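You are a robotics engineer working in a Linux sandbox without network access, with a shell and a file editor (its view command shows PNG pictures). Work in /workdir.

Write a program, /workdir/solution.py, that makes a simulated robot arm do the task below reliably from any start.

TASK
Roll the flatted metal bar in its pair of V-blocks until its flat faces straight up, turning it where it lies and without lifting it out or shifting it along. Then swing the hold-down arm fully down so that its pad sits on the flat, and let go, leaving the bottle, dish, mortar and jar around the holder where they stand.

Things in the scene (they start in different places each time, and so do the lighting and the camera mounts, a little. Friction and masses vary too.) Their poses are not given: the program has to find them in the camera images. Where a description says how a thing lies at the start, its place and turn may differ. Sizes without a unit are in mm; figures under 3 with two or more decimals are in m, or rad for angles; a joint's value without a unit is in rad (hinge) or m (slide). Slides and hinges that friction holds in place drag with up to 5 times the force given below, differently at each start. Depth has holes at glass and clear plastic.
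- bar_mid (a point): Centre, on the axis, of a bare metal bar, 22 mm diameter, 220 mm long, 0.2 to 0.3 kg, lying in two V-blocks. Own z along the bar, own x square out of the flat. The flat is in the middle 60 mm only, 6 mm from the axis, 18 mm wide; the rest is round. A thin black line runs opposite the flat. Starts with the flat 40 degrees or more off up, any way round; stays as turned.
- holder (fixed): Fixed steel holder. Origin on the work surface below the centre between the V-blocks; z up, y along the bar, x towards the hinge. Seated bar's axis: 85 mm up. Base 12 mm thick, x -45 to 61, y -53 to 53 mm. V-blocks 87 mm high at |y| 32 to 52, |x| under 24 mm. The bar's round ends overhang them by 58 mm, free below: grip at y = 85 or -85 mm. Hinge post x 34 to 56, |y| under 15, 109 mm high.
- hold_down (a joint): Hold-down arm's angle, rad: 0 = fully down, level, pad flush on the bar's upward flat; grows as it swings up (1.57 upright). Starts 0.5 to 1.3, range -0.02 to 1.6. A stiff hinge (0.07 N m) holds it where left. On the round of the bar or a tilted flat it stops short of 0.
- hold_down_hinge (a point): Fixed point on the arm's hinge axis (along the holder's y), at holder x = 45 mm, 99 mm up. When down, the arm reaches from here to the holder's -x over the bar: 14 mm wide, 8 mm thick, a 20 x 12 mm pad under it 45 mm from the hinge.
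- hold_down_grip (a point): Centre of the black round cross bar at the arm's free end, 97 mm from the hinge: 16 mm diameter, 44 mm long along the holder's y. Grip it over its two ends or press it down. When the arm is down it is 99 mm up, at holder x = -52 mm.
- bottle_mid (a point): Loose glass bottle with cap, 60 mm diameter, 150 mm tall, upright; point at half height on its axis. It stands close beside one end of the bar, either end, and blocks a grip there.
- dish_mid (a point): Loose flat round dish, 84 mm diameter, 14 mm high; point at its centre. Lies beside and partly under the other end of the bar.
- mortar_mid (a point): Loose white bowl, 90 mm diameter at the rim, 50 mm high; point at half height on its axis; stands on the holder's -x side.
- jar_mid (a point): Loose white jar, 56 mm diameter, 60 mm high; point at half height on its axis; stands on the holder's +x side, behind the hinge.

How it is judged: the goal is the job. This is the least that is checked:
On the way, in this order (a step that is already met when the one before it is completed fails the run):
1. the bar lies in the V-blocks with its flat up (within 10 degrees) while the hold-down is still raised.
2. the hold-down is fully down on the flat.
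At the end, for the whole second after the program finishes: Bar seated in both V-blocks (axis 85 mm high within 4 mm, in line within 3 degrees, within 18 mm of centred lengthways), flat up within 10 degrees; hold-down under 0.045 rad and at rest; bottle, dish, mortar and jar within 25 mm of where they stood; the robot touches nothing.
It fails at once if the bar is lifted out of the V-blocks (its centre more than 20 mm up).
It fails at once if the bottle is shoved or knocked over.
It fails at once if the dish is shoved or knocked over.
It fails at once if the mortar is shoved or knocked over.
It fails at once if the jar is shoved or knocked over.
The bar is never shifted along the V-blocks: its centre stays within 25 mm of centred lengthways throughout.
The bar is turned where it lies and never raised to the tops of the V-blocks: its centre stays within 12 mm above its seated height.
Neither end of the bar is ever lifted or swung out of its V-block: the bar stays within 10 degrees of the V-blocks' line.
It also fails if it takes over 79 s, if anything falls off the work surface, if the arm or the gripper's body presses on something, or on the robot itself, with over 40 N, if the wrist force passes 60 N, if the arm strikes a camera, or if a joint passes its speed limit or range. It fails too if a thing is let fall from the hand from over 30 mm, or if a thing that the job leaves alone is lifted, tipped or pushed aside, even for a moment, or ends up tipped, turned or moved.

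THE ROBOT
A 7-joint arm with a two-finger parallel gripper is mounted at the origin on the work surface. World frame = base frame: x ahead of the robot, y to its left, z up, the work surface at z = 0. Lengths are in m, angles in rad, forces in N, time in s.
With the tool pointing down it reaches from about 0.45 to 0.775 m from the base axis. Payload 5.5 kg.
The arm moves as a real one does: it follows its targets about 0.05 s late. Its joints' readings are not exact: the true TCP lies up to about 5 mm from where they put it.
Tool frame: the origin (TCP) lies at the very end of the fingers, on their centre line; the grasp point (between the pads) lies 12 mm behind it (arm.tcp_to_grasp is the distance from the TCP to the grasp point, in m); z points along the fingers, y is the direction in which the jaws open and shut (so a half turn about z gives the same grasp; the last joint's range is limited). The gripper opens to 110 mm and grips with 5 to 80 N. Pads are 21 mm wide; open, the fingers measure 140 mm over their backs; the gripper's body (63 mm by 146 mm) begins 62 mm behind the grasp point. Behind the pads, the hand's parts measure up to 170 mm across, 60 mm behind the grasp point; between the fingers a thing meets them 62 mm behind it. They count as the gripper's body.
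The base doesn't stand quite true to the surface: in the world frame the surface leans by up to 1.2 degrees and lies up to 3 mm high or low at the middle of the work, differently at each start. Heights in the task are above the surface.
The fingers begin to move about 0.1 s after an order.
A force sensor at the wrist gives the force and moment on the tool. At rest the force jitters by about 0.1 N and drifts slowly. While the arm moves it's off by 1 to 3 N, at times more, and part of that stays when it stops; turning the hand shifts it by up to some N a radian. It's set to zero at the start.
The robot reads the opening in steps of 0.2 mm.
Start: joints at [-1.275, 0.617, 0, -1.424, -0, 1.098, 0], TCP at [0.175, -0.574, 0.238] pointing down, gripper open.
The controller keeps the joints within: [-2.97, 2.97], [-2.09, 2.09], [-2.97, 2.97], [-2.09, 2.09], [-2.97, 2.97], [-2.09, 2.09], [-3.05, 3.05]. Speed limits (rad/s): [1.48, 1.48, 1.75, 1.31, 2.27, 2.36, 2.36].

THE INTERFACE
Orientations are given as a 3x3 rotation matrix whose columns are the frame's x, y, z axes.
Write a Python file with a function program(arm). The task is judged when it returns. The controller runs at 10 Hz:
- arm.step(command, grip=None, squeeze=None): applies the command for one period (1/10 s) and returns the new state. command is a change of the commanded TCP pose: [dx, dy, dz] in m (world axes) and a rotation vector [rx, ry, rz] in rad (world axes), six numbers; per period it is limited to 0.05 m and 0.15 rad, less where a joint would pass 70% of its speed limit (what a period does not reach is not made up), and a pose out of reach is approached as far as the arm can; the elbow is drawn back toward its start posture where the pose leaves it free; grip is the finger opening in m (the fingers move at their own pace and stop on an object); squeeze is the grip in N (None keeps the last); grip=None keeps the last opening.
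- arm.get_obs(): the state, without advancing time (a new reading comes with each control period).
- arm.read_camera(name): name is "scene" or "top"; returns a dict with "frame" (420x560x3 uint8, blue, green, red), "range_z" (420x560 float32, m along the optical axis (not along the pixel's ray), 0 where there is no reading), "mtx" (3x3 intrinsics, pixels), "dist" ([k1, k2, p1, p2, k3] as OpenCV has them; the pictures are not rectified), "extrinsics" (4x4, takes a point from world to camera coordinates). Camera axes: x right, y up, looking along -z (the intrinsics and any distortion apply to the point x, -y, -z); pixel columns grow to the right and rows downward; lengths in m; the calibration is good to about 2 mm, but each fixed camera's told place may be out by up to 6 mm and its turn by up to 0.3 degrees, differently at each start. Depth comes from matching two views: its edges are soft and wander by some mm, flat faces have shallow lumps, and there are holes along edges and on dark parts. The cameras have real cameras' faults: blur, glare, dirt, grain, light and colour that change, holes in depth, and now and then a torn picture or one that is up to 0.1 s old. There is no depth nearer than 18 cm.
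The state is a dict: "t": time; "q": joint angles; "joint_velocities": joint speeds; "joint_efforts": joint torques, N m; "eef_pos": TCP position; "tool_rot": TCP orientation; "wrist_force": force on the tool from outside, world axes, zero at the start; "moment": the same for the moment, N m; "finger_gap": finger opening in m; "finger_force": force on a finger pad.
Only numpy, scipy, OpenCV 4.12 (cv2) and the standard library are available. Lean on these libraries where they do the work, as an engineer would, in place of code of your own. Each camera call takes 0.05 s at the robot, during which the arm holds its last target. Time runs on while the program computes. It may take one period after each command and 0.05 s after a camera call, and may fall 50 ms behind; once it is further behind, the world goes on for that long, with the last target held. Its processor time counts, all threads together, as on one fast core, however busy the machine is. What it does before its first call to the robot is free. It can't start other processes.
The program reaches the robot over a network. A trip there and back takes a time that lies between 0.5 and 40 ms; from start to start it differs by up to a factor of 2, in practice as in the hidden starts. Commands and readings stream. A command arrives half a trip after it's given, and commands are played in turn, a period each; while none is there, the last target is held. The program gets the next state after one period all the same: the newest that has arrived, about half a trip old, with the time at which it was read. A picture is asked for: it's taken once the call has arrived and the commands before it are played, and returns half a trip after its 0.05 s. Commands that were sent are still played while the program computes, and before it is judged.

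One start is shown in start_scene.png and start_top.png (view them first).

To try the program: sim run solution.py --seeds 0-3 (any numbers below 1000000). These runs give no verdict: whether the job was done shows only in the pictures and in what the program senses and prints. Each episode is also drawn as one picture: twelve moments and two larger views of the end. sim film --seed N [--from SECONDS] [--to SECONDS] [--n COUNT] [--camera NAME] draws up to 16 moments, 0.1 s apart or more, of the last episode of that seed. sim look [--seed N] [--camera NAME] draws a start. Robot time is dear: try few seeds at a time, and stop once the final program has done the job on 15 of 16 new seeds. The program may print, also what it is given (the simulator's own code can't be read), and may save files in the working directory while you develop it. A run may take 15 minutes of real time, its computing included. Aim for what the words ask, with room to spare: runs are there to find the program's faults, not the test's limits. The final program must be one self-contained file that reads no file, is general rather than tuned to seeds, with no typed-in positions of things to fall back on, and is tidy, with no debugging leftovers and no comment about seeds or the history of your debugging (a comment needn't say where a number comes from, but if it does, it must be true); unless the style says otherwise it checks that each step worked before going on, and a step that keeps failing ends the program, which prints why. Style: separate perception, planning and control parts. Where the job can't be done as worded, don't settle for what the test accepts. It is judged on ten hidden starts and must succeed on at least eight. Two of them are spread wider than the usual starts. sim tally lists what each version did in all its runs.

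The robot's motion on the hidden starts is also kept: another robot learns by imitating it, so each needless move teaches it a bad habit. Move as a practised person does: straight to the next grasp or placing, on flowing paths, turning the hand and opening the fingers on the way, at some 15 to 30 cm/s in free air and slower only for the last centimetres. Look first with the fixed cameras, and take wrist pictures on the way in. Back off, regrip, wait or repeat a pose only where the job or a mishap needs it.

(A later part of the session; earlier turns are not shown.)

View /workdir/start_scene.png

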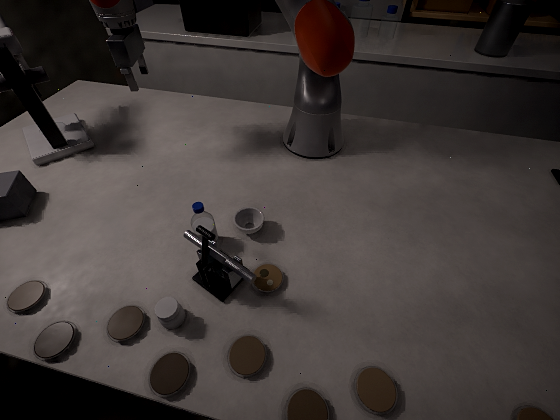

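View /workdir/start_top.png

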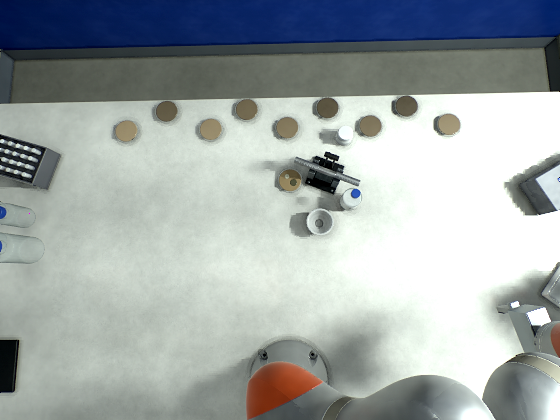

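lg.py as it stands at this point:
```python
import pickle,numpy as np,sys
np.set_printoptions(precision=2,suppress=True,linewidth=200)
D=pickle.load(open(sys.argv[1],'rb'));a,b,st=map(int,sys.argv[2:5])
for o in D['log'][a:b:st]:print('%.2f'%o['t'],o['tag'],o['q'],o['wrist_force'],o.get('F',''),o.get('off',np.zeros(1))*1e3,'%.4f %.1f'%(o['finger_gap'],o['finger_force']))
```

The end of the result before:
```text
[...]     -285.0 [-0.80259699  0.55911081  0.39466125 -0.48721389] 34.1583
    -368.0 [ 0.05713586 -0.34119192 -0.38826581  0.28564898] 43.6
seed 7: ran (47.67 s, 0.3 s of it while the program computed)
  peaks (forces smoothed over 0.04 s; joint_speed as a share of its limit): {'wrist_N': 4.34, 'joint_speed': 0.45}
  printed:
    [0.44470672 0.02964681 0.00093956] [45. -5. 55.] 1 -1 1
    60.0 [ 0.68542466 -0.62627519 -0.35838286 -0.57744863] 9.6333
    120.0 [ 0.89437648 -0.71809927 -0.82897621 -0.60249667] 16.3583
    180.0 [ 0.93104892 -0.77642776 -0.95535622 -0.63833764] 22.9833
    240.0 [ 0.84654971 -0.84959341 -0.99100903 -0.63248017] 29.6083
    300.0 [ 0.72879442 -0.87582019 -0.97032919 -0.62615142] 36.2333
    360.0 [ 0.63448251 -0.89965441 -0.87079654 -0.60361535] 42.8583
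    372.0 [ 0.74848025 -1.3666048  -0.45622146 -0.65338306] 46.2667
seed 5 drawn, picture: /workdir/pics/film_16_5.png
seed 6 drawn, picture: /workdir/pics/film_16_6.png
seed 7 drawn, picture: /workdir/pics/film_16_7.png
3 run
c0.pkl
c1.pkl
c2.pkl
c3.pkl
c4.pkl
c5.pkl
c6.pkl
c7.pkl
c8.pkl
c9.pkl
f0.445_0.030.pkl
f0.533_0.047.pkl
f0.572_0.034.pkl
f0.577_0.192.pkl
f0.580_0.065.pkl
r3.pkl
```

```bash
cd /workdir; cat > common.py <<'E'
import pickle,glob,time,sys
for f in ('a_head.py','b_perc.py','d_plan.py'):exec(open(f).read())
np.set_printoptions(precision=2,suppress=True,linewidth=200)
def load(f):
    D=pickle.load(open(f,'rb'));V=[View(n,D[n]) for n in ('top','scene')];S=survey(V)
    for p in D['pics']:
        for v in V:
            if v.name not in p:continue
            s,fr,z=p[v.name];F=np.zeros((420,560,3),np.uint8);Z=np.zeros((420,560),np.float32);F[s]=fr;Z[s]=z;p[v.name]=dict(frame=F,range_z=Z)
    return D,V,S
E
cat > p4.py <<'E'
exec(open('common.py').read())
rows=[]
for f in sorted(glob.glob('data/f*.pkl')):
    D,V,S=load(f);row=[]
    s=np.arange(-.015,.015,.0002);t=np.arange(-.105,.105,.001)
    for v in V:
        c,w,a,to=v.bar_axes();px=v.bar_pixels(s,t);P=c+s[:,None,None]*w+t[None,:,None]*a
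        d=unit(v.centre-P[::10]);occ=np.min([hold_down_distance(v.holder.local(P[::10]+d*k).reshape(-1,3)-[0,S.hold_down_y/2,0],S.hold_down).reshape(d.shape[:2]) for k in np.arange(.01,.16,.005)],0)
        vis=(occ[2:-2].min(0)>.005)
        pics=[dict(frame=v.image,range_z=v.depth)]+[p[v.name] for p in D['pics']]
        ims=[sample(p['frame'],px,2) for p in pics];mx=np.percentile(ims[0],99)
        for M in (-S.free_end*t>.055,(abs(t)>.033)&(abs(t)<.053)&vis,(abs(t)<.026)&vis):
            im=np.array([np.mean(i[:,M],1) if M.any() else i[:,0]*0 for i in ims]);im=(np.clip(im/mx,0,1)**.7*255).astype(np.uint8)
            im=cv2.resize(im,(200,390),interpolation=0);im[::4,[27,173]]=(0,0,255);row.append(np.pad(im,((2,2),(2,2),(0,0))))
        Z=np.array([sample(np.where(p['range_z']>0,p['range_z'],np.nan),px)[:,M].mean(1) if M.any() else s*0 for p in pics]);Z=Z-np.nanpercentile(Z,25,axis=0)
        row.append(np.pad(cv2.resize(cv2.applyColorMap(np.clip(np.nan_to_num(Z)*25000+80,0,255).astype(np.uint8),cv2.COLORMAP_TURBO),(200,390),interpolation=0),((2,2),(2,2),(0,0))))
        print(f,v.name,M.sum(),deg(np.arctan2(*(to@v.holder.axes)[::2])).round(),deg(D['pics'][-1]['roll']).round(),w@v.holder.axes)
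    rows.append(np.hstack(row))
cv2.imwrite('v.png',np.vstack(rows))
E
python3 p4.py 2>/dev/null
```

View /workdir/v.png

```text
data/f0.445_0.030.pkl top 0 -5.0 372.0 [ 1.   -0.    0.08]
data/f0.445_0.030.pkl scene 24 42.0 372.0 [ 0.75 -0.   -0.67]
data/f0.533_0.047.pkl top 4 -7.0 -368.0 [ 0.99 -0.    0.13]
data/f0.533_0.047.pkl scene 25 37.0 -368.0 [ 0.8  0.  -0.6]
data/f0.572_0.034.pkl top 26 -10.0 -371.0 [0.99 0.   0.17]
data/f0.572_0.034.pkl scene 24 33.0 -371.0 [ 0.84 -0.   -0.55]
data/f0.577_0.192.pkl top 52 -14.0 -371.0 [0.97 0.   0.24]
data/f0.577_0.192.pkl scene 34 29.0 -371.0 [ 0.87  0.   -0.49]
data/f0.580_0.065.pkl top 25 -10.0 371.0 [0.98 0.   0.18]
data/f0.580_0.065.pkl scene 26 34.0 371.0 [ 0.83 -0.   -0.56]
```

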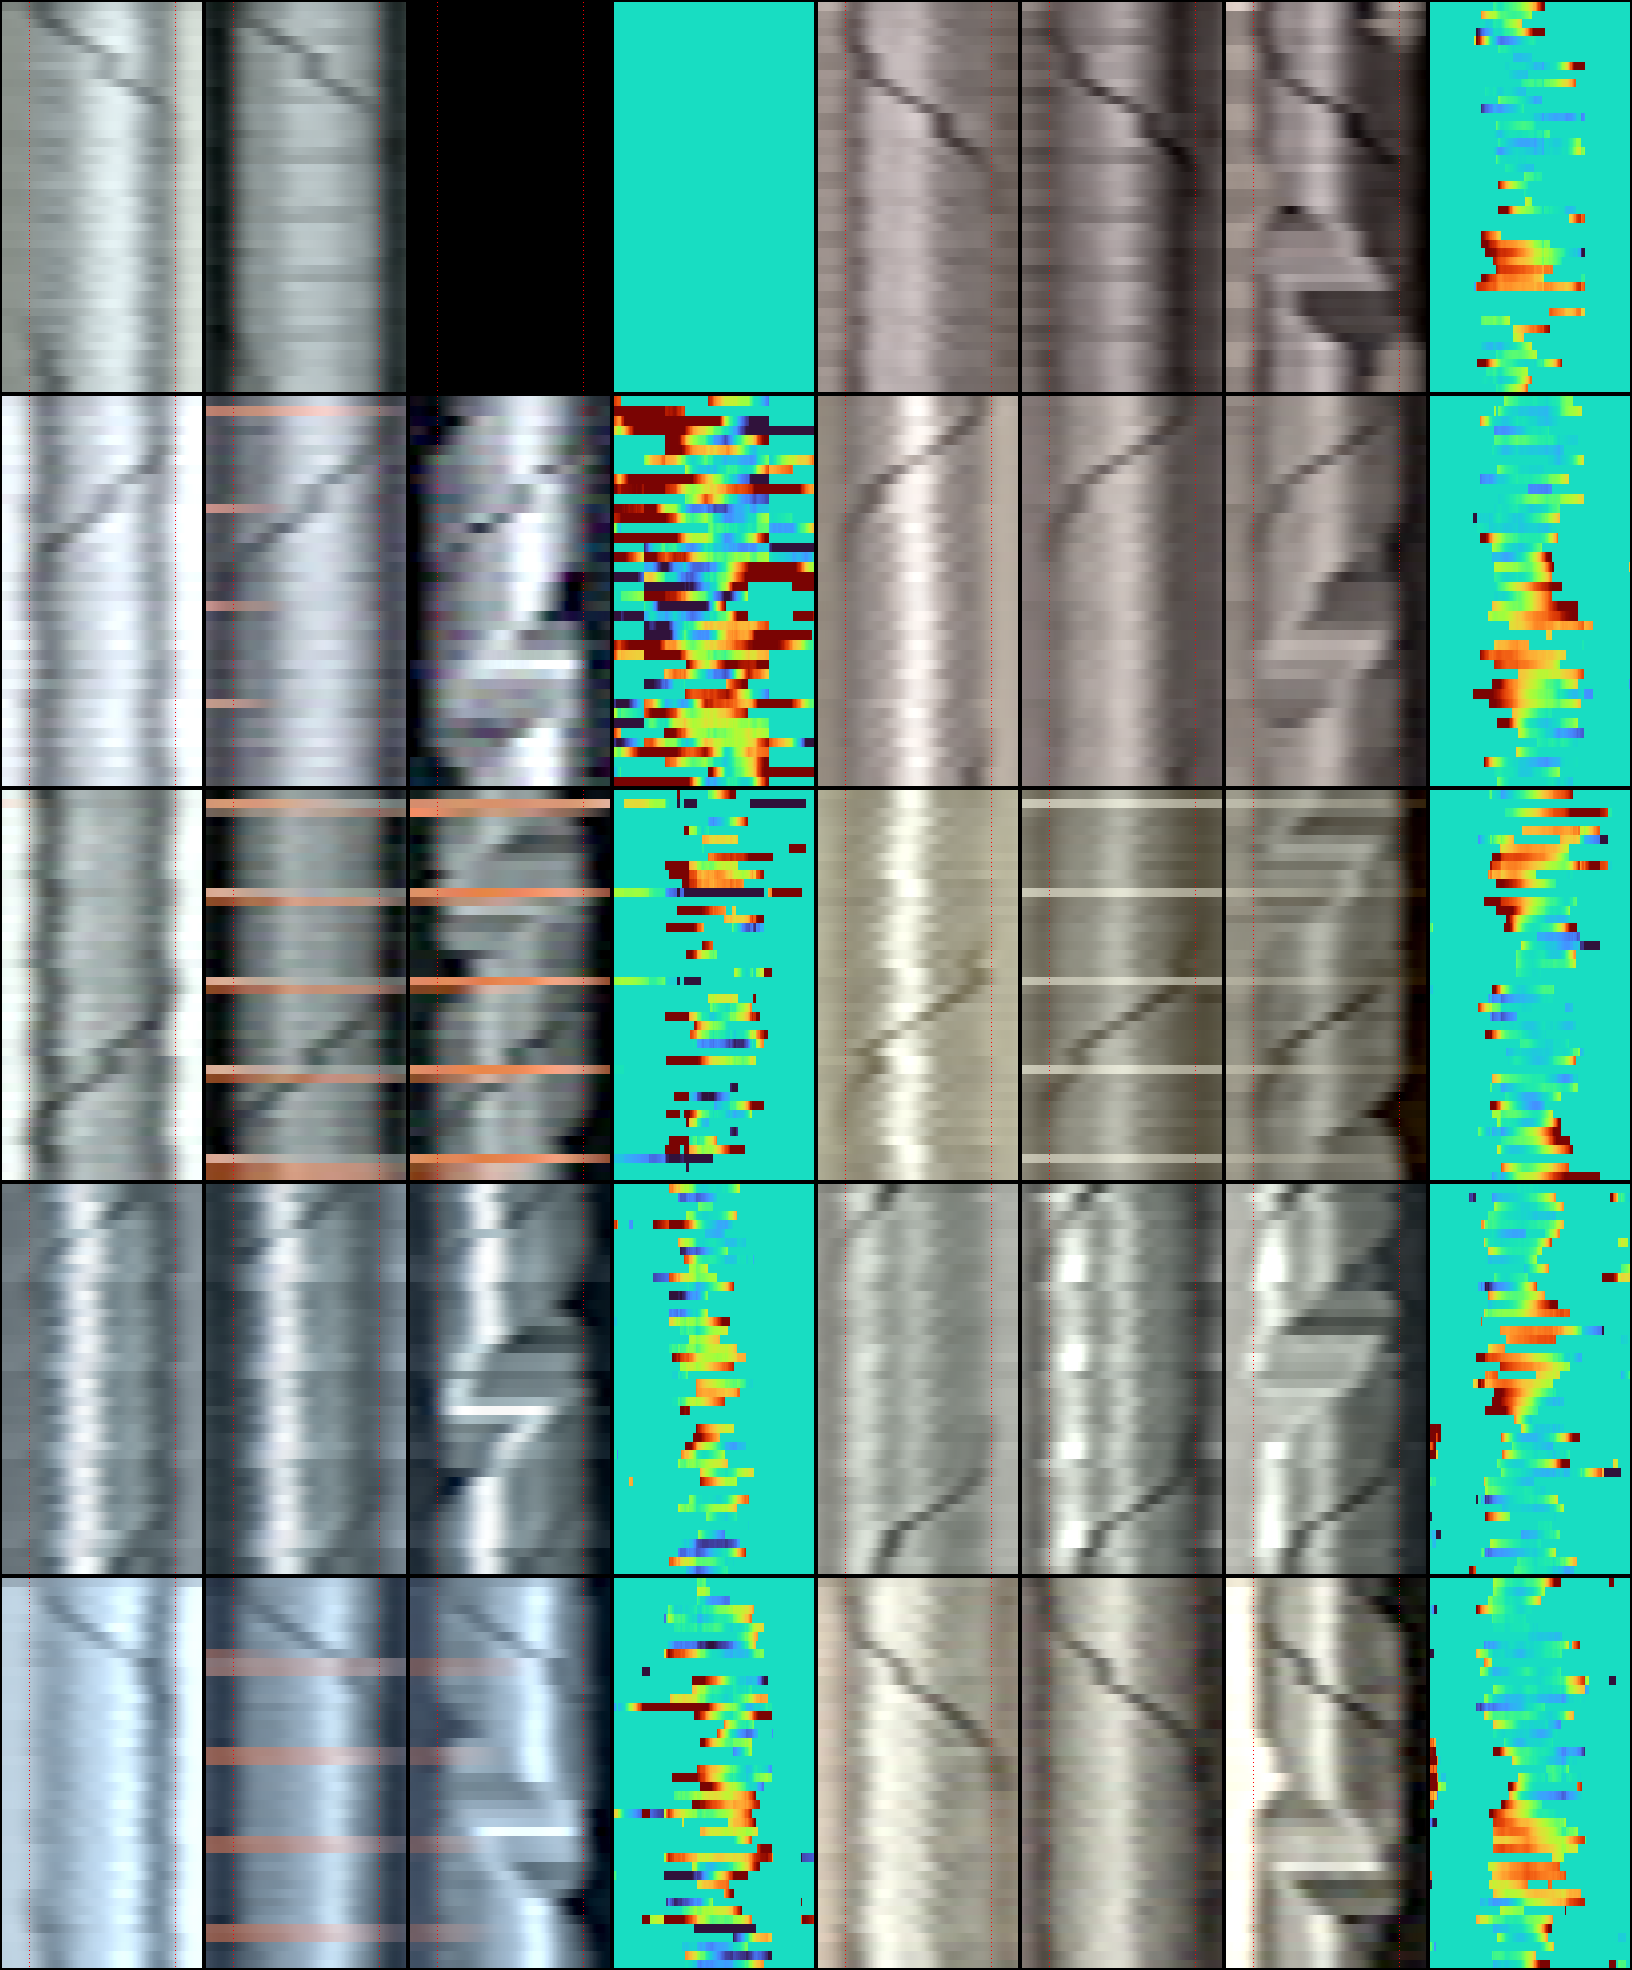

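```bash
cd /workdir; cat > c_roll.py <<'E'
# ---------------------------------------------------------------------------------------------
# Perception: which way the flat faces
#
# The bar is only some eight pixels wide, but averaging along it gives a fine profile across it.
# Two marks move in these profiles as the bar turns: the black line, and the evenly shaded band of
# the flat. Highlights and shadows stay put. Every candidate for the starting roll therefore has
# its own Kalman filter for the unmoving shading, and is scored by how well it predicts each picture.
# ---------------------------------------------------------------------------------------------

ROLLS = rad(np.arange(-180, 180, 3.0))           # candidates for the starting roll
ACROSS = np.arange(-0.012, 0.0121, 0.001)        # profile samples
ALONG = np.arange(-0.104, 0.1041, 0.001)
PAR = dict(blur=.42, dark=.30, lb=.25, lb2=.07, ln=.025, lw=.012, fd=.12, fd2=.05, fn=.035, fw=.015, fc=.25, fb=.3, nu=8, T=.5, wf=1, sh=.0003, edge=.0009)


def smooth_noise(size, length):
    """Covariance over the profile of noise of this size and correlation length."""
    return size ** 2 * np.exp(-0.5 * (np.subtract.outer(ACROSS, ACROSS) / length) ** 2)


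def outer(v):
    return v[..., :, None] * v[..., None, :]


class Shading:
    """The unmoving profile of one stretch of the bar, estimated under each candidate roll."""

    def __init__(self, spread):
        self.mean, self.spread = np.zeros((len(ROLLS), len(ACROSS))), spread

    def update(self, residual, shown, noise):
        """Take in residual = shown * shading + noise; return each candidate's log likelihood."""
        cross = self.spread * shown[..., None, :]
        total = shown[..., :, None] * cross + noise
        inverse = np.linalg.inv(total)
        surprise = residual - shown * self.mean
        weighted = (inverse @ surprise[..., None])[..., 0]
        misfit = (surprise * weighted).sum(-1)
        if misfit.min() < 8 * len(ACROSS):
            self.mean = self.mean + (cross @ weighted[..., None])[..., 0]
            self.spread = self.spread - cross @ inverse @ np.swapaxes(cross, -1, -2)
        return -0.5 * np.linalg.slogdet(total)[1] - 0.5 * (PAR['nu'] + len(ACROSS)) * np.log1p(misfit / PAR['nu'])


class BarWatch:
    """Scores the candidate rolls on the pictures of one camera."""

    def __init__(self, view, scene):
        centre, across, along, towards = view.bar_axes()
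        sight = view.centre - centre
        self.bearing = np.arctan2(*(towards @ view.holder.axes)[::2])
        self.blur = PAR['blur'] * np.linalg.norm(sight) / view.mtx[0, 0]
        on_plane = ALONG - 0.008 * (sight @ along) / (sight @ towards)
        self.pixels = view.bar_pixels(ACROSS, on_plane)
        self.beside = view.bar_pixels(np.array([-0.0135, 0.0135]), on_plane)
        self.range = (centre + ALONG[:, None] * along - view.centre) @ view.axes[:, 2]
        self.covered_at_start = self.covered(view.depth)

        points = centre + ACROSS[::6, None, None] * across + on_plane[:, None] * along
        rays = points + unit(view.centre - points) * np.arange(0.01, 0.16, 0.005)[:, None, None, None]
        gap = hold_down_distance(view.holder.local(rays).reshape(-1, 3) - [0, scene.hold_down_y / 2, 0], scene.hold_down)
        in_view = gap.reshape(-1, len(ALONG)).min(0) > 0.005
        self.middle = in_view & (abs(ALONG) < FLAT_HALF - 0.004)
        self.blocks = in_view & (abs(ALONG) > FLAT_HALF + 0.004) & (abs(ALONG) < 0.054)
        self.round = [self.blocks, in_view & (scene.free_end * ALONG < -0.054), in_view & (scene.free_end * ALONG > 0.054)]
        rim = np.clip((abs(ACROSS) - 0.008) / 0.003, 0, 1)
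        self.rim = outer(rim)
        shape = smooth_noise(PAR['lb'], 0.004) + smooth_noise(PAR['lb2'], 0.0015) + 1 + self.rim * smooth_noise(0.4, 0.0015)
        self.round_shading = [Shading(shape) for _ in self.round]
        self.middle_shading = Shading(smooth_noise(PAR['fd'], 0.004) + smooth_noise(PAR['fd2'], 0.0015) + 0.04 + self.rim * smooth_noise(0.3, 0.002))

    def covered(self, depth):
        """Places along the bar where something is in front of it."""
        z = sample(depth, self.pixels, cv2.INTER_NEAREST)
        return ((z > 0) & (z < self.range - 0.035)).any(0)

    def band(self, low, high):
        """The blurred picture of a band across the bar, for each candidate."""
        return special.ndtr((high[:, None] - ACROSS) / self.blur) - special.ndtr((low[:, None] - ACROSS) / self.blur)

    def score(self, image, depth, turned, held):
        grey = cv2.cvtColor(image.astype(np.float32), cv2.COLOR_BGR2GRAY) + 10
        strip = sample(grey, self.pixels, cv2.INTER_CUBIC).clip(5)
        hidden = self.covered(depth) & ~self.covered_at_start
        facing = wrap(ROLLS + turned - self.bearing)

        def shows(stretch):
            return stretch.sum() >= 8 and not (hidden & stretch).sum() > 0.15 * stretch.sum()

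        line = flat = np.zeros(len(ROLLS))
        for k, (stretch, shading) in enumerate(zip(self.round, self.round_shading)):
            if shows(stretch) and not (held and k == 2):
                line = line + self.score_line(np.log(strip[:, stretch]).mean(1), wrap(facing + np.pi), shading)
        if shows(self.middle) and shows(self.blocks):
            level = strip[3:-3, self.blocks].mean()
            flat = self.score_flat(strip[:, self.middle].mean(1) / level, strip[:, self.blocks].mean(1) / level,
                                   sample(grey, self.beside)[:, self.middle].mean(1) / level, facing)
        return line, flat

    def score_line(self, profile, facing, shading):
        profile = profile - profile[3:-3].mean()
        depth = PAR['dark'] * np.clip((np.cos(facing) + 0.25) / 0.9, 0, 1)
        dip = depth[:, None] * np.exp(-0.5 * ((ACROSS - BAR_RADIUS * np.sin(facing)[:, None]) / (1.15 * self.blur)) ** 2)
        noise = (0.04 + smooth_noise(0.04, 0.006) + smooth_noise(PAR['ln'], 0.0015) + PAR['lw'] ** 2 * np.eye(len(ACROSS))
                 + self.rim * smooth_noise(0.05, 0.0015))
        if self.seen(shading):
            noise = noise + outer(PAR['sh'] * np.gradient(shading.mean.mean(0), ACROSS))
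        return shading.update(profile + dip, np.ones(len(ACROSS)), noise)

    def seen(self, shading):
        return shading.mean.any()

    def score_flat(self, profile, round_profile, background, facing):
        low, high = BAR_RADIUS * np.sin(facing - FLAT_ARC), BAR_RADIUS * np.sin(facing + FLAT_ARC)
        flat = self.band(low, np.maximum(high, low))
        rim = np.full(len(ROLLS), BAR_RADIUS)
        # Where the flat cuts the outline, the background shows.
        far = self.band(-rim, np.where(abs(wrap(facing + np.pi / 2)) < FLAT_ARC, np.minimum(low, high), -rim))
        near = self.band(np.where(abs(wrap(facing - np.pi / 2)) < FLAT_ARC, np.maximum(low, high), rim), rim)
        shown = 1 - flat - far - near
        shade = np.interp(BAR_RADIUS * np.sin(facing), ACROSS[2:-2], round_profile[2:-2])
        expected = shown * round_profile + flat * shade[:, None] + far * background[0] + near * background[1]
        edges = np.gradient(expected, ACROSS, axis=1)
        noise = (outer(PAR['fc'] * flat) + outer(PAR['fb'] * far) + outer(PAR['fb'] * near) + outer(PAR['sh'] * edges)
                 + outer(shown) * (smooth_noise(0.04, 0.006) + smooth_noise(PAR['fn'], 0.0015))
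                 + outer(1 - shown) * (smooth_noise(0.03, 0.006) + smooth_noise(PAR['fn'] / 2, 0.0015))
                 + PAR['fw'] ** 2 * np.eye(len(ACROSS)) + self.rim * smooth_noise(0.06, 0.0015))
        return self.middle_shading.update(profile - expected, shown, noise)


E
cat > p5.py <<'E'
exec(open('common.py').read());exec(open('c_roll.py').read())
def peak(L):
    i=L.argmax();a,b,c=L[i-1],L[i],L[(i+1)%len(L)];return deg(wrap(ROLLS[i]+rad(3)*.5*(a-c)/(a-2*b+c-1e-9)))
for f in sorted(glob.glob('data/f*.pkl')):
    D,V,S=load(f);print(f)
    for v in V:
        W=BarWatch(v,S);t0=time.process_time();L=np.array([W.score(v.image,v.depth,0,False)]+[W.score(p[v.name]['frame'],p[v.name]['range_z'],p['roll'],True) for p in D['pics']])
        print('  ',v.name,'%.1f ms'%((time.process_time()-t0)/len(L)*1e3),'line %.1f flat %.1f'%(peak(L[:,0].sum(0)),peak(L[:,1].sum(0))),'first line %.1f flat %.1f'%(peak(L[0,0]),peak(L[0,1])),np.ptp(L[0],axis=1))
        g=peak(L[:,0].sum(0));R=np.array([0]+[deg(p['roll']) for p in D['pics']]);near=abs(wrap(ROLLS-rad(g)))<rad(20)
        print('      ',' '.join('%d:%.0f'%(R[k],deg(wrap(rad(peak(np.where(near,L[k,0],-1e3))-g)))) for k in range(len(L)) if abs(wrap(rad(g+R[k]+180)-W.bearing))<rad(60)))
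E
export OMP_NUM_THREADS=1 OPENBLAS_NUM_THREADS=1; python3 p5.py
```

```text
data/f0.445_0.030.pkl
   top 0.6 ms line 120.5 flat -180.0 first line 120.9 flat -180.0 [28.34  0.  ]
       0:0 0:-4 11:-2 23:-1 35:-1 47:-1 59:1 59:-1 60:-2 71:-0 83:2 95:1 107:2 359:3 360:0 360:1 371:1 372:0
   scene 3.3 ms line 120.2 flat 124.0 first line 162.7 flat 119.4 [28.5  50.62]
       47:-1 59:0 59:0 60:-1 71:-1 83:-1 95:-0 107:1 119:2 120:2 120:3 131:1 143:2 155:-0
data/f0.533_0.047.pkl
   top 0.6 ms line -87.2 flat -180.0 first line 125.9 flat -180.0 [25.95  0.  ]
       -47:2 -59:4 -71:6 -83:3 -94:1 -95:-0 -94:-4 -106:-2 -118:-1 -130:-3 -142:-4 -154:-3
   scene 3.3 ms line -86.9 flat -87.6 first line -89.0 flat 119.9 [37.21 55.85]
       0:-2 0:-4 -11:1 -23:2 -35:3 -47:2 -59:2 -71:-1 -83:-1 -94:-1 -95:-1 -94:-4 -106:-4 -368:-1 -368:0
data/f0.572_0.034.pkl
   top 3.2 ms line 85.4 flat 86.0 first line 117.8 flat 86.1 [23.46 51.59]
       -225:1 -236:1 -247:-1 -258:-0 -270:-2 -270:2 -270:1 -281:1 -292:0 -303:-0 -315:-1 -326:-2
   scene 3.6 ms line 83.9 flat 86.1 first line -131.5 flat 83.0 [32.24 35.16]
       -180:-5 -180:3 -180:2 -191:2 -202:1 -213:0 -225:-0 -236:-1 -247:-3 -258:-5 -270:-4 -270:3 -270:3 -281:1
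data/f0.577_0.192.pkl
   top 3.4 ms line -166.4 flat -167.9 first line 119.6 flat -109.6 [27.91 58.74]
       0:2 0:2 -11:-1 -22:1 -33:5 -45:0 -56:-3 -67:-4 -78:-3 -337:-0 -348:4 -360:3 -360:0 -360:-2 -371:-2 -371:-2
   scene 3.5 ms line -172.0 flat -171.3 first line -172.6 flat 95.5 [26.66 66.34]
       0:-1 0:-12 -11:-1 -22:1 -33:1 -281:-3 -292:-1 -303:1 -315:2 -326:2 -337:1 -348:-0 -360:1 -360:0 -360:-4 -371:-0 -371:-0
data/f0.580_0.065.pkl
   top 2.8 ms line 111.4 flat 110.6 first line -138.6 flat 115.4 [30.42 49.11]
       0:-1 0:9 11:-2 22:-2 33:-2 44:-2 56:-2 67:-4 78:-3 90:3 90:6 90:5 101:5 112:4 360:6 360:8 360:1 371:3 371:3
   scene 3.4 ms line 108.5 flat 110.5 first line -135.2 flat 103.4 [33.47 49.69]
       56:-3 67:-4 78:-2 90:-3 90:2 90:2 101:2 112:3 123:2 134:1 146:-0 157:-1
```

```bash
cd /workdir; python3 lg.py data/f0.580_0.065.pkl 50 85 1;python3 lg.py data/f0.533_0.047.pkl 50 75 1; python3 lg.py data/f0.533_0.047.pkl 135 170 1; cat > p6.py <<'E'
exec(open('common.py').read());exec(open('c_roll.py').read())
GT={'0.445':120.4,'0.533':-87,'0.572':85,'0.577':-169,'0.580':110}
for f in sorted(glob.glob('data/f*.pkl')):
    D,V,S=load(f);v=V[1];W=BarWatch(v,S);o=[]
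    for p in D['pics']:
        z=p['scene']['range_z'];Z=sample(np.where(z>0,z,np.nan),W.pixels,0)-W.range;Z=np.where(abs(Z+.008)<.015,Z,np.nan)[9:16]
        o.append((deg(wrap(rad(GT[f[6:11]])+p['roll']-W.bearing)),1e3*(np.nanmedian(Z[:,W.middle])-np.nanmedian(Z[:,W.blocks|W.round[1]]))))
    o=np.array(o);print(np.array([o[(o[:,0]>=a)&(o[:,0]<a+30),1].mean() for a in range(-180,180,30)]),o[abs(o[:,0])>90,1].std())
E
python3 p6.py
```

```text
5.82 take [ 0.76  1.   -0.19 -1.72 -1.41  0.84  0.76] [-0.48 -0.68 -0.29]  [0.] 0.0413 0.0
5.92 take [ 0.77  1.   -0.2  -1.72 -1.41  0.83  0.76] [-0.36 -0.48 -0.31]  [0.] 0.0385 0.0
6.02 take [ 0.78  1.   -0.21 -1.72 -1.4   0.82  0.76] [-0.39 -0.37 -0.38]  [0.] 0.0354 0.0
6.12 take [ 0.78  1.   -0.22 -1.72 -1.4   0.82  0.76] [-0.37 -0.41 -0.36]  [0.] 0.0324 0.0
6.22 take [ 0.79  1.   -0.23 -1.72 -1.39  0.81  0.76] [-0.33 -0.42 -0.22]  [0.] 0.0295 0.0
6.32 take [ 0.8   1.   -0.24 -1.72 -1.38  0.8   0.76] [-0.47 -0.42 -0.4 ]  [0.] 0.0264 0.0
6.42 take [ 0.8   1.01 -0.25 -1.72 -1.38  0.8   0.76] [-0.47 -0.23 -1.19]  [0.] 0.0234 0.4
6.52 take [ 0.81  1.01 -0.26 -1.72 -1.37  0.79  0.76] [-1.4   0.1   1.37]  [0.] 0.0219 5.0
6.62 take [ 0.82  1.01 -0.27 -1.72 -1.37  0.79  0.76] [ 0.03 -0.29  1.85]  [0.] 0.0220 1.0
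6.72 take [ 0.82  1.01 -0.27 -1.72 -1.36  0.78  0.75] [-0.52 -0.41  1.83]  [0.] 0.0216 18.0
6.92 roll [ 0.82  1.01 -0.28 -1.72 -1.35  0.77  0.74] [ 0.72 -0.48  2.93] [1.09 0.2  3.28] [-0.84 -1.18 -0.01 -0.08] 0.0216 18.0
7.03 roll [ 0.81  1.   -0.27 -1.72 -1.32  0.76  0.69] [ 0.4  -0.03  3.28] [0.69 0.58 3.61] [-0.81 -1.21  0.08 -0.06] 0.0216 18.0
7.12 roll [ 0.78  0.98 -0.25 -1.71 -1.28  0.75  0.6 ] [-0.88 -0.07  3.56] [-0.57  0.29  3.89] [-0.73 -1.27  0.13 -0.01] 0.0216 18.0
7.22 roll [ 0.75  0.96 -0.23 -1.7  -1.23  0.74  0.51] [-1.88  0.05  2.16] [-1.56  0.19  2.49] [-0.69 -1.29  0.09  0.05] 0.0216 18.0
7.33 roll [ 0.74  0.95 -0.21 -1.69 -1.19  0.74  0.45] [-1.54 -0.    2.19] [-1.22  0.21  2.52] [-0.86 -1.16 -0.01  0.04] 0.0216 18.0
7.42 roll [ 0.73  0.95 -0.21 -1.68 -1.17  0.74  0.41] [-0.99 -0.69  1.58] [-0.55 -0.37  1.93] [-1.   -1.06 -0.08  0.02] 0.0216 18.0
7.53 roll [ 0.73  0.95 -0.21 -1.68 -1.15  0.73  0.4 ] [-0.26 -0.07  3.08]  [0.] 0.0216 18.0
7.72 roll [ 0.73  0.95 -0.21 -1.68 -1.14  0.73  0.38] [ 1.72 -0.73  3.05] [2.12 0.15 3.4 ] [-1.09 -1.   -0.1  -0.01] 0.0216 18.0
7.83 roll [ 0.71  0.94 -0.2  -1.67 -1.1   0.73  0.32] [ 0.93 -0.34  3.68] [1.26 0.39 4.02] [-0.85 -1.17 -0.01 -0.02] 0.0216 18.0
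7.92 roll [ 0.68  0.93 -0.17 -1.65 -1.05  0.74  0.23] [ 0.51 -0.14  3.51] [0.81 0.49 3.85] [-0.6  -1.36  0.01 -0.02] 0.0216 18.0
8.03 roll [ 0.64  0.92 -0.14 -1.63 -1.    0.75  0.14] [-1.1   0.56  2.73] [-0.91  0.86  3.05] [-0.41 -1.49  0.02 -0.01] 0.0216 18.0
8.12 roll [ 0.62  0.92 -0.13 -1.62 -0.96  0.76  0.08] [-1.18 -0.04  2.37] [-0.86  0.24  2.71] [-0.51 -1.41 -0.01  0.01] 0.0216 18.0
8.22 roll [ 0.61  0.91 -0.12 -1.61 -0.93  0.76  0.04] [-0.97 -0.3   2.37] [-0.61  0.03  2.71] [-0.63 -1.32 -0.02  0.02] 0.0216 18.0
8.32 roll [ 0.61  0.92 -0.13 -1.6  -0.92  0.76  0.03] [-0.75 -0.03  2.59]  [0.] 0.0216 18.0
8.53 roll [ 0.61  0.91 -0.13 -1.6  -0.9   0.76  0.01] [ 0.79 -0.76  3.33] [ 1.21 -0.06  3.67] [-0.76 -1.22 -0.04  0.04] 0.0216 18.0
8.63 roll [ 0.6   0.91 -0.11 -1.58 -0.87  0.78 -0.05] [ 0.78 -0.14  3.13] [1.08 0.54 3.47] [-0.59 -1.35 -0.03  0.02] 0.0216 18.0
8.73 roll [ 0.56  0.91 -0.09 -1.56 -0.82  0.8  -0.13] [ 0.49 -0.15  2.87] [0.8  0.48 3.2 ] [-0.44 -1.46 -0.03  0.  ] 0.0216 18.0
8.83 roll [ 0.53  0.91 -0.06 -1.53 -0.77  0.83 -0.21] [-0.86  0.09  2.94] [-0.58  0.45  3.27] [-0.34 -1.53 -0.03 -0.02] 0.0216 18.0
8.93 roll [ 0.51  0.92 -0.04 -1.51 -0.74  0.85 -0.26] [-1.06 -0.28  2.86] [-0.7   0.04  3.19] [-0.38 -1.49 -0.04  0.  ] 0.0216 18.0
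9.03 roll [ 0.51  0.92 -0.04 -1.5  -0.71  0.86 -0.29] [-0.78 -0.92  2.23] [-0.3  -0.55  2.58] [-0.43 -1.45 -0.04  0.03] 0.0216 18.0
9.13 roll [ 0.51  0.92 -0.05 -1.5  -0.7   0.86 -0.31] [-0.28 -0.02  2.29]  [0.] 0.0216 18.0
9.34 roll [ 0.51  0.92 -0.05 -1.49 -0.68  0.87 -0.32] [ 0.43 -0.44  2.75] [0.8  0.17 3.09] [-0.49 -1.41 -0.03  0.02] 0.0216 18.0
9.44 roll [ 0.49  0.93 -0.04 -1.47 -0.66  0.89 -0.37] [-0.07 -0.16  2.59] [0.25 0.35 2.93] [-0.43 -1.46 -0.03 -0.  ] 0.0216 18.0
9.54 roll [ 0.47  0.93 -0.02 -1.44 -0.62  0.93 -0.43] [-0.36 -0.33  2.22] [-0.    0.12  2.56] [-0.41 -1.48 -0.03 -0.01] 0.0216 18.0
9.64 roll [ 0.45  0.94 -0.   -1.41 -0.58  0.97 -0.5 ] [-0.87 -0.19  3.01] [-0.53  0.16  3.35] [-0.43 -1.47 -0.03 -0.02] 0.0216 18.0
5.83 take [ 0.27  1.3   0.1  -0.79 -0.23  1.86 -1.26] [-0.39 -0.99  0.43]  [0.] 0.0444 0.0
5.92 take [ 0.28  1.3   0.09 -0.79 -0.22  1.86 -1.26] [-0.53 -0.97  0.62]  [0.] 0.0415 0.0
6.03 take [ 0.28  1.3   0.08 -0.79 -0.22  1.86 -1.26] [-0.47 -0.96  0.53]  [0.] 0.0385 0.0
6.12 take [ 0.28  1.3   0.08 -0.79 -0.21  1.85 -1.27] [-0.54 -1.    0.26]  [0.] 0.0354 0.0
6.22 take [ 0.29  1.3   0.07 -0.79 -0.21  1.85 -1.27] [-0.43 -1.11  0.4 ]  [0.] 0.0324 0.0
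6.33 take [ 0.29  1.3   0.06 -0.79 -0.2   1.85 -1.27] [-0.43 -0.95  0.46]  [0.] 0.0295 0.0
6.42 take [ 0.29  1.3   0.05 -0.79 -0.19  1.85 -1.28] [-0.54 -0.87  0.38]  [0.] 0.0264 0.0
6.53 take [ 0.29  1.3   0.05 -0.79 -0.19  1.85 -1.28] [-0.51 -0.88  0.39]  [0.] 0.0234 0.0
6.62 take [ 0.3   1.3   0.04 -0.79 -0.19  1.85 -1.28] [-2.54 -0.77  2.28]  [0.] 0.0219 5.0
6.72 take [ 0.3   1.3   0.04 -0.79 -0.18  1.85 -1.28] [ 0.9  -1.17 -0.5 ]  [0.] 0.0219 5.0
6.83 take [ 0.3   1.3   0.03 -0.79 -0.18  1.85 -1.29] [ 0.23 -0.71 -0.08]  [0.] 0.0220 0.8
6.92 take [ 0.3   1.3   0.02 -0.79 -0.17  1.85 -1.29] [ 0.54 -0.9   0.14]  [0.] 0.0216 18.0
7.13 roll [ 0.31  1.29  0.02 -0.81 -0.17  1.84 -1.28] [ 1.67 -1.15  2.17] [2.14 0.03 1.8 ] [-0.5   0.48  0.09 -0.3 ] 0.0216 18.0
7.23 roll [ 0.31  1.27  0.01 -0.84 -0.17  1.8  -1.27] [-0.57 -1.15  4.09] [-0.12 -0.2   3.68] [-0.42  0.58  0.28 -0.41] 0.0216 18.0
7.33 roll [ 0.32  1.24 -0.   -0.89 -0.17  1.74 -1.25] [-1.09 -0.86  4.79] [-0.68  0.03  4.37] [-0.45  0.54  0.27 -0.35] 0.0216 18.0
7.43 roll [ 0.33  1.2  -0.01 -0.95 -0.17  1.67 -1.23] [-0.32 -0.52  0.33] [ 0.11  0.44 -0.07] [-0.58  0.4   0.24 -0.26] 0.0216 18.0
7.53 roll [ 0.34  1.18 -0.02 -0.99 -0.17  1.63 -1.21] [ 0.06 -0.92  0.8 ] [0.52 0.09 0.4 ] [-0.39  0.6   0.22 -0.46] 0.0216 18.0
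7.63 roll [ 0.35  1.16 -0.03 -1.01 -0.17  1.6  -1.2 ] [-0.36 -0.33  3.99] [0.   0.63 3.58] [-0.19  0.82  0.22 -0.61] 0.0216 18.0
7.73 roll [ 0.35  1.16 -0.03 -1.02 -0.17  1.59 -1.2 ] [-0.32  0.31  4.59]  [0.] 0.0216 18.0
7.93 roll [ 0.35  1.15 -0.04 -1.03 -0.17  1.58 -1.19] [-1.08 -0.5   5.92] [-0.73  0.38  5.5 ] [-0.29  0.71  0.23 -0.52] 0.0216 18.0
8.03 roll [ 0.36  1.13 -0.04 -1.06 -0.17  1.54 -1.18] [-1.07 -1.17  4.69] [-0.62 -0.28  4.27] [-0.51  0.48  0.24 -0.41] 0.0216 18.0
8.13 roll [ 0.38  1.1  -0.06 -1.11 -0.18  1.48 -1.15] [-0.99 -1.14  4.37] [-0.54 -0.24  3.96] [-0.66  0.31  0.25 -0.37] 0.0216 18.0
8.23 roll [ 0.39  1.07 -0.07 -1.16 -0.19  1.42 -1.13] [ 0.54 -1.05  1.18] [1.01 0.01 0.79] [-0.77  0.18  0.25 -0.34] 0.0216 18.0
8.33 roll [ 0.4   1.05 -0.08 -1.19 -0.19  1.38 -1.11] [ 0.24 -0.79  1.84] [0.68 0.24 1.44] [-0.54  0.43  0.23 -0.4 ] 0.0216 18.0
8.43 roll [ 0.41  1.04 -0.08 -1.21 -0.19  1.35 -1.09] [-0.04 -0.37  2.92] [0.34 0.62 2.52] [-0.39  0.59  0.21 -0.44] 0.0216 18.0
15.38 back [ 0.47  0.96 -0.12 -1.36 -0.24  1.15 -0.97] [-0.35 -0.38  0.2 ]  [0.] 0.0340 0.0
15.47 back [ 0.44  1.   -0.1  -1.29 -0.22  1.25 -1.03] [-0.96 -0.74  0.17]  [0.] 0.0340 0.0
15.57 back [ 0.41  1.04 -0.08 -1.22 -0.2   1.34 -1.09] [-0.73 -0.59  0.14]  [0.] 0.0340 0.0
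15.68 back [ 0.39  1.08 -0.07 -1.15 -0.18  1.43 -1.13] [-0.08 -0.75  0.45]  [0.] 0.0340 0.0
15.78 back [ 0.37  1.12 -0.06 -1.08 -0.17  1.52 -1.17] [-0.21 -1.05  0.63]  [0.] 0.0340 0.0
15.88 back [ 0.36  1.17 -0.05 -1.01 -0.16  1.6  -1.21] [-0.44 -1.06  0.14]  [0.] 0.0340 0.0
15.97 back [ 0.34  1.21 -0.04 -0.94 -0.15  1.69 -1.25] [-0.43 -0.51  0.68]  [0.] 0.0340 0.0
16.07 back [ 0.33  1.25 -0.04 -0.87 -0.14  1.76 -1.28] [-0.69 -0.67  0.61]  [0.] 0.0340 0.0
16.18 back [ 0.33  1.28 -0.03 -0.83 -0.13  1.81 -1.29] [-0.57 -0.96  0.54]  [0.] 0.0340 0.0
16.27 back [ 0.32  1.3  -0.03 -0.8  -0.13  1.84 -1.31] [-0.36 -0.97  0.14]  [0.] 0.0340 0.0
16.38 take [ 0.32  1.3  -0.03 -0.79 -0.13  1.85 -1.31] [-0.66 -0.71  0.38]  [0.] 0.0340 0.0
16.48 take [ 0.32  1.3  -0.04 -0.79 -0.12  1.85 -1.31] [-0.65 -0.83  0.59]  [0.] 0.0315 0.0
16.57 take [ 0.33  1.3  -0.04 -0.79 -0.12  1.85 -1.31] [-0.52 -0.78  0.56]  [0.] 0.0284 0.0
16.68 take [ 0.33  1.3  -0.04 -0.79 -0.12  1.85 -1.31] [-0.68 -0.76  0.54]  [0.] 0.0255 0.0
16.77 take [ 0.33  1.3  -0.04 -0.79 -0.12  1.85 -1.31] [-0.55 -0.82  0.47]  [0.] 0.0225 0.0
16.88 take [ 0.33  1.3  -0.04 -0.79 -0.12  1.85 -1.31] [-0.27 -0.8   0.19]  [0.] 0.0219 5.0
16.98 take [ 0.33  1.3  -0.04 -0.79 -0.12  1.85 -1.32] [-4.    0.04  3.05]  [0.] 0.0219 5.0
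17.07 take [ 0.33  1.3  -0.05 -0.79 -0.12  1.85 -1.32] [-3.84  0.59  3.53]  [0.] 0.0220 2.2
17.18 take [ 0.33  1.3  -0.05 -0.79 -0.11  1.85 -1.32] [-4.42  0.52  3.56]  [0.] 0.0216 18.0
17.38 roll [ 0.33  1.3  -0.05 -0.8  -0.11  1.83 -1.31] [-1.8  -0.18  5.54] [-1.32  0.48  4.98] [ 0.13 -0.38 -0.37 -0.  ] 0.0216 18.0
17.48 roll [ 0.34  1.27 -0.06 -0.84 -0.12  1.8  -1.3 ] [ 0.   -0.87  3.92] [ 0.56 -0.01  3.38] [ 0.12 -0.38 -0.49  0.17] 0.0216 18.0
17.57 roll [ 0.35  1.24 -0.06 -0.89 -0.12  1.73 -1.28] [ 0.19 -1.13  3.49] [ 0.79 -0.25  2.96] [ 0.12 -0.38 -0.44  0.2 ] 0.0216 18.0
17.68 roll [ 0.36  1.2  -0.07 -0.95 -0.12  1.67 -1.25] [-1.36 -0.74  0.35] [-0.76 -0.03 -0.2 ] [ 0.12 -0.37 -0.38  0.2 ] 0.0216 18.0
17.77 roll [ 0.37  1.18 -0.08 -0.99 -0.13  1.62 -1.24] [ 0.2  -0.58  2.73] [0.74 0.29 2.2 ] [ 0.15 -0.37 -0.44 -0.03] 0.0216 18.0
17.88 roll [ 0.37  1.16 -0.08 -1.01 -0.13  1.6  -1.23] [ 0.23 -0.36  3.89] [0.73 0.52 3.35] [ 0.16 -0.36 -0.39 -0.08] 0.0216 18.0
17.98 roll [ 0.38  1.16 -0.08 -1.02 -0.13  1.59 -1.22] [-0.08 -0.09  4.1 ]  [0.] 0.0216 18.0
18.18 roll [ 0.38  1.15 -0.09 -1.03 -0.13  1.57 -1.22] [-0.79 -0.3   5.69] [-0.31  0.47  5.14] [ 0.16 -0.35 -0.32 -0.03] 0.0216 18.0
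18.28 roll [ 0.39  1.13 -0.09 -1.06 -0.13  1.54 -1.2 ] [-1.   -0.95  5.15] [-0.44 -0.19  4.6 ] [ 0.13 -0.36 -0.33  0.09] 0.0216 18.0
18.38 roll [ 0.4   1.11 -0.1  -1.11 -0.14  1.48 -1.18] [-1.18 -1.15  4.34] [-0.59 -0.42  3.8 ] [ 0.1  -0.38 -0.35  0.17] 0.0216 18.0
18.48 roll [ 0.42  1.08 -0.11 -1.16 -0.15  1.42 -1.15] [-0.38 -1.02  1.54] [ 0.23 -0.21  1.  ] [ 0.08 -0.39 -0.38  0.21] 0.0216 18.0
18.58 roll [ 0.43  1.06 -0.12 -1.19 -0.16  1.37 -1.13] [ 0.05 -0.56  2.27] [0.6  0.3  1.74] [ 0.12 -0.38 -0.37  0.12] 0.0216 18.0
18.68 roll [ 0.43  1.05 -0.13 -1.21 -0.16  1.35 -1.12] [-0.04 -0.73  3.33] [0.51 0.12 2.79] [ 0.15 -0.37 -0.35  0.07] 0.0216 18.0
18.78 roll [ 0.44  1.04 -0.13 -1.22 -0.16  1.34 -1.11] [ 0.34 -0.11  4.01]  [0.] 0.0216 18.0
18.98 roll [ 0.44  1.04 -0.13 -1.23 -0.16  1.33 -1.1 ] [-1.27 -0.19  5.34] [-0.79  0.53  4.79] [ 0.16 -0.34 -0.3   0.08] 0.0216 18.0
19.08 roll [ 0.45  1.02 -0.14 -1.25 -0.17  1.29 -1.09] [-1.55 -0.75  5.15] [-1.01 -0.06  4.6 ] [ 0.12 -0.36 -0.32  0.15] 0.0216 18.0
[-0.38 -1.27 -1.33  0.23  0.79  2.83  2.69  2.96  0.56  0.98 -1.68 -0.88] 1.1271238055002815
[ 0.08 -0.72  0.01  0.26  1.98  3.77  3.32  2.07  1.   -0.14 -0.12 -0.44] 0.48208427603197423
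[1.   0.55 1.01 1.98 3.16 5.08 4.91 2.85 1.89 1.28 0.92 0.88] 0.60246813698641
[0.66 0.18 0.14 1.08 2.87 3.69 4.99 3.44 1.83 1.09 0.12 0.17] 0.5805188130988594
[-1.47 -0.94 -0.66 -0.68  1.12  3.07  3.57  1.5   0.01 -0.31 -1.28 -0.8 ] 0.4818544144247537
```

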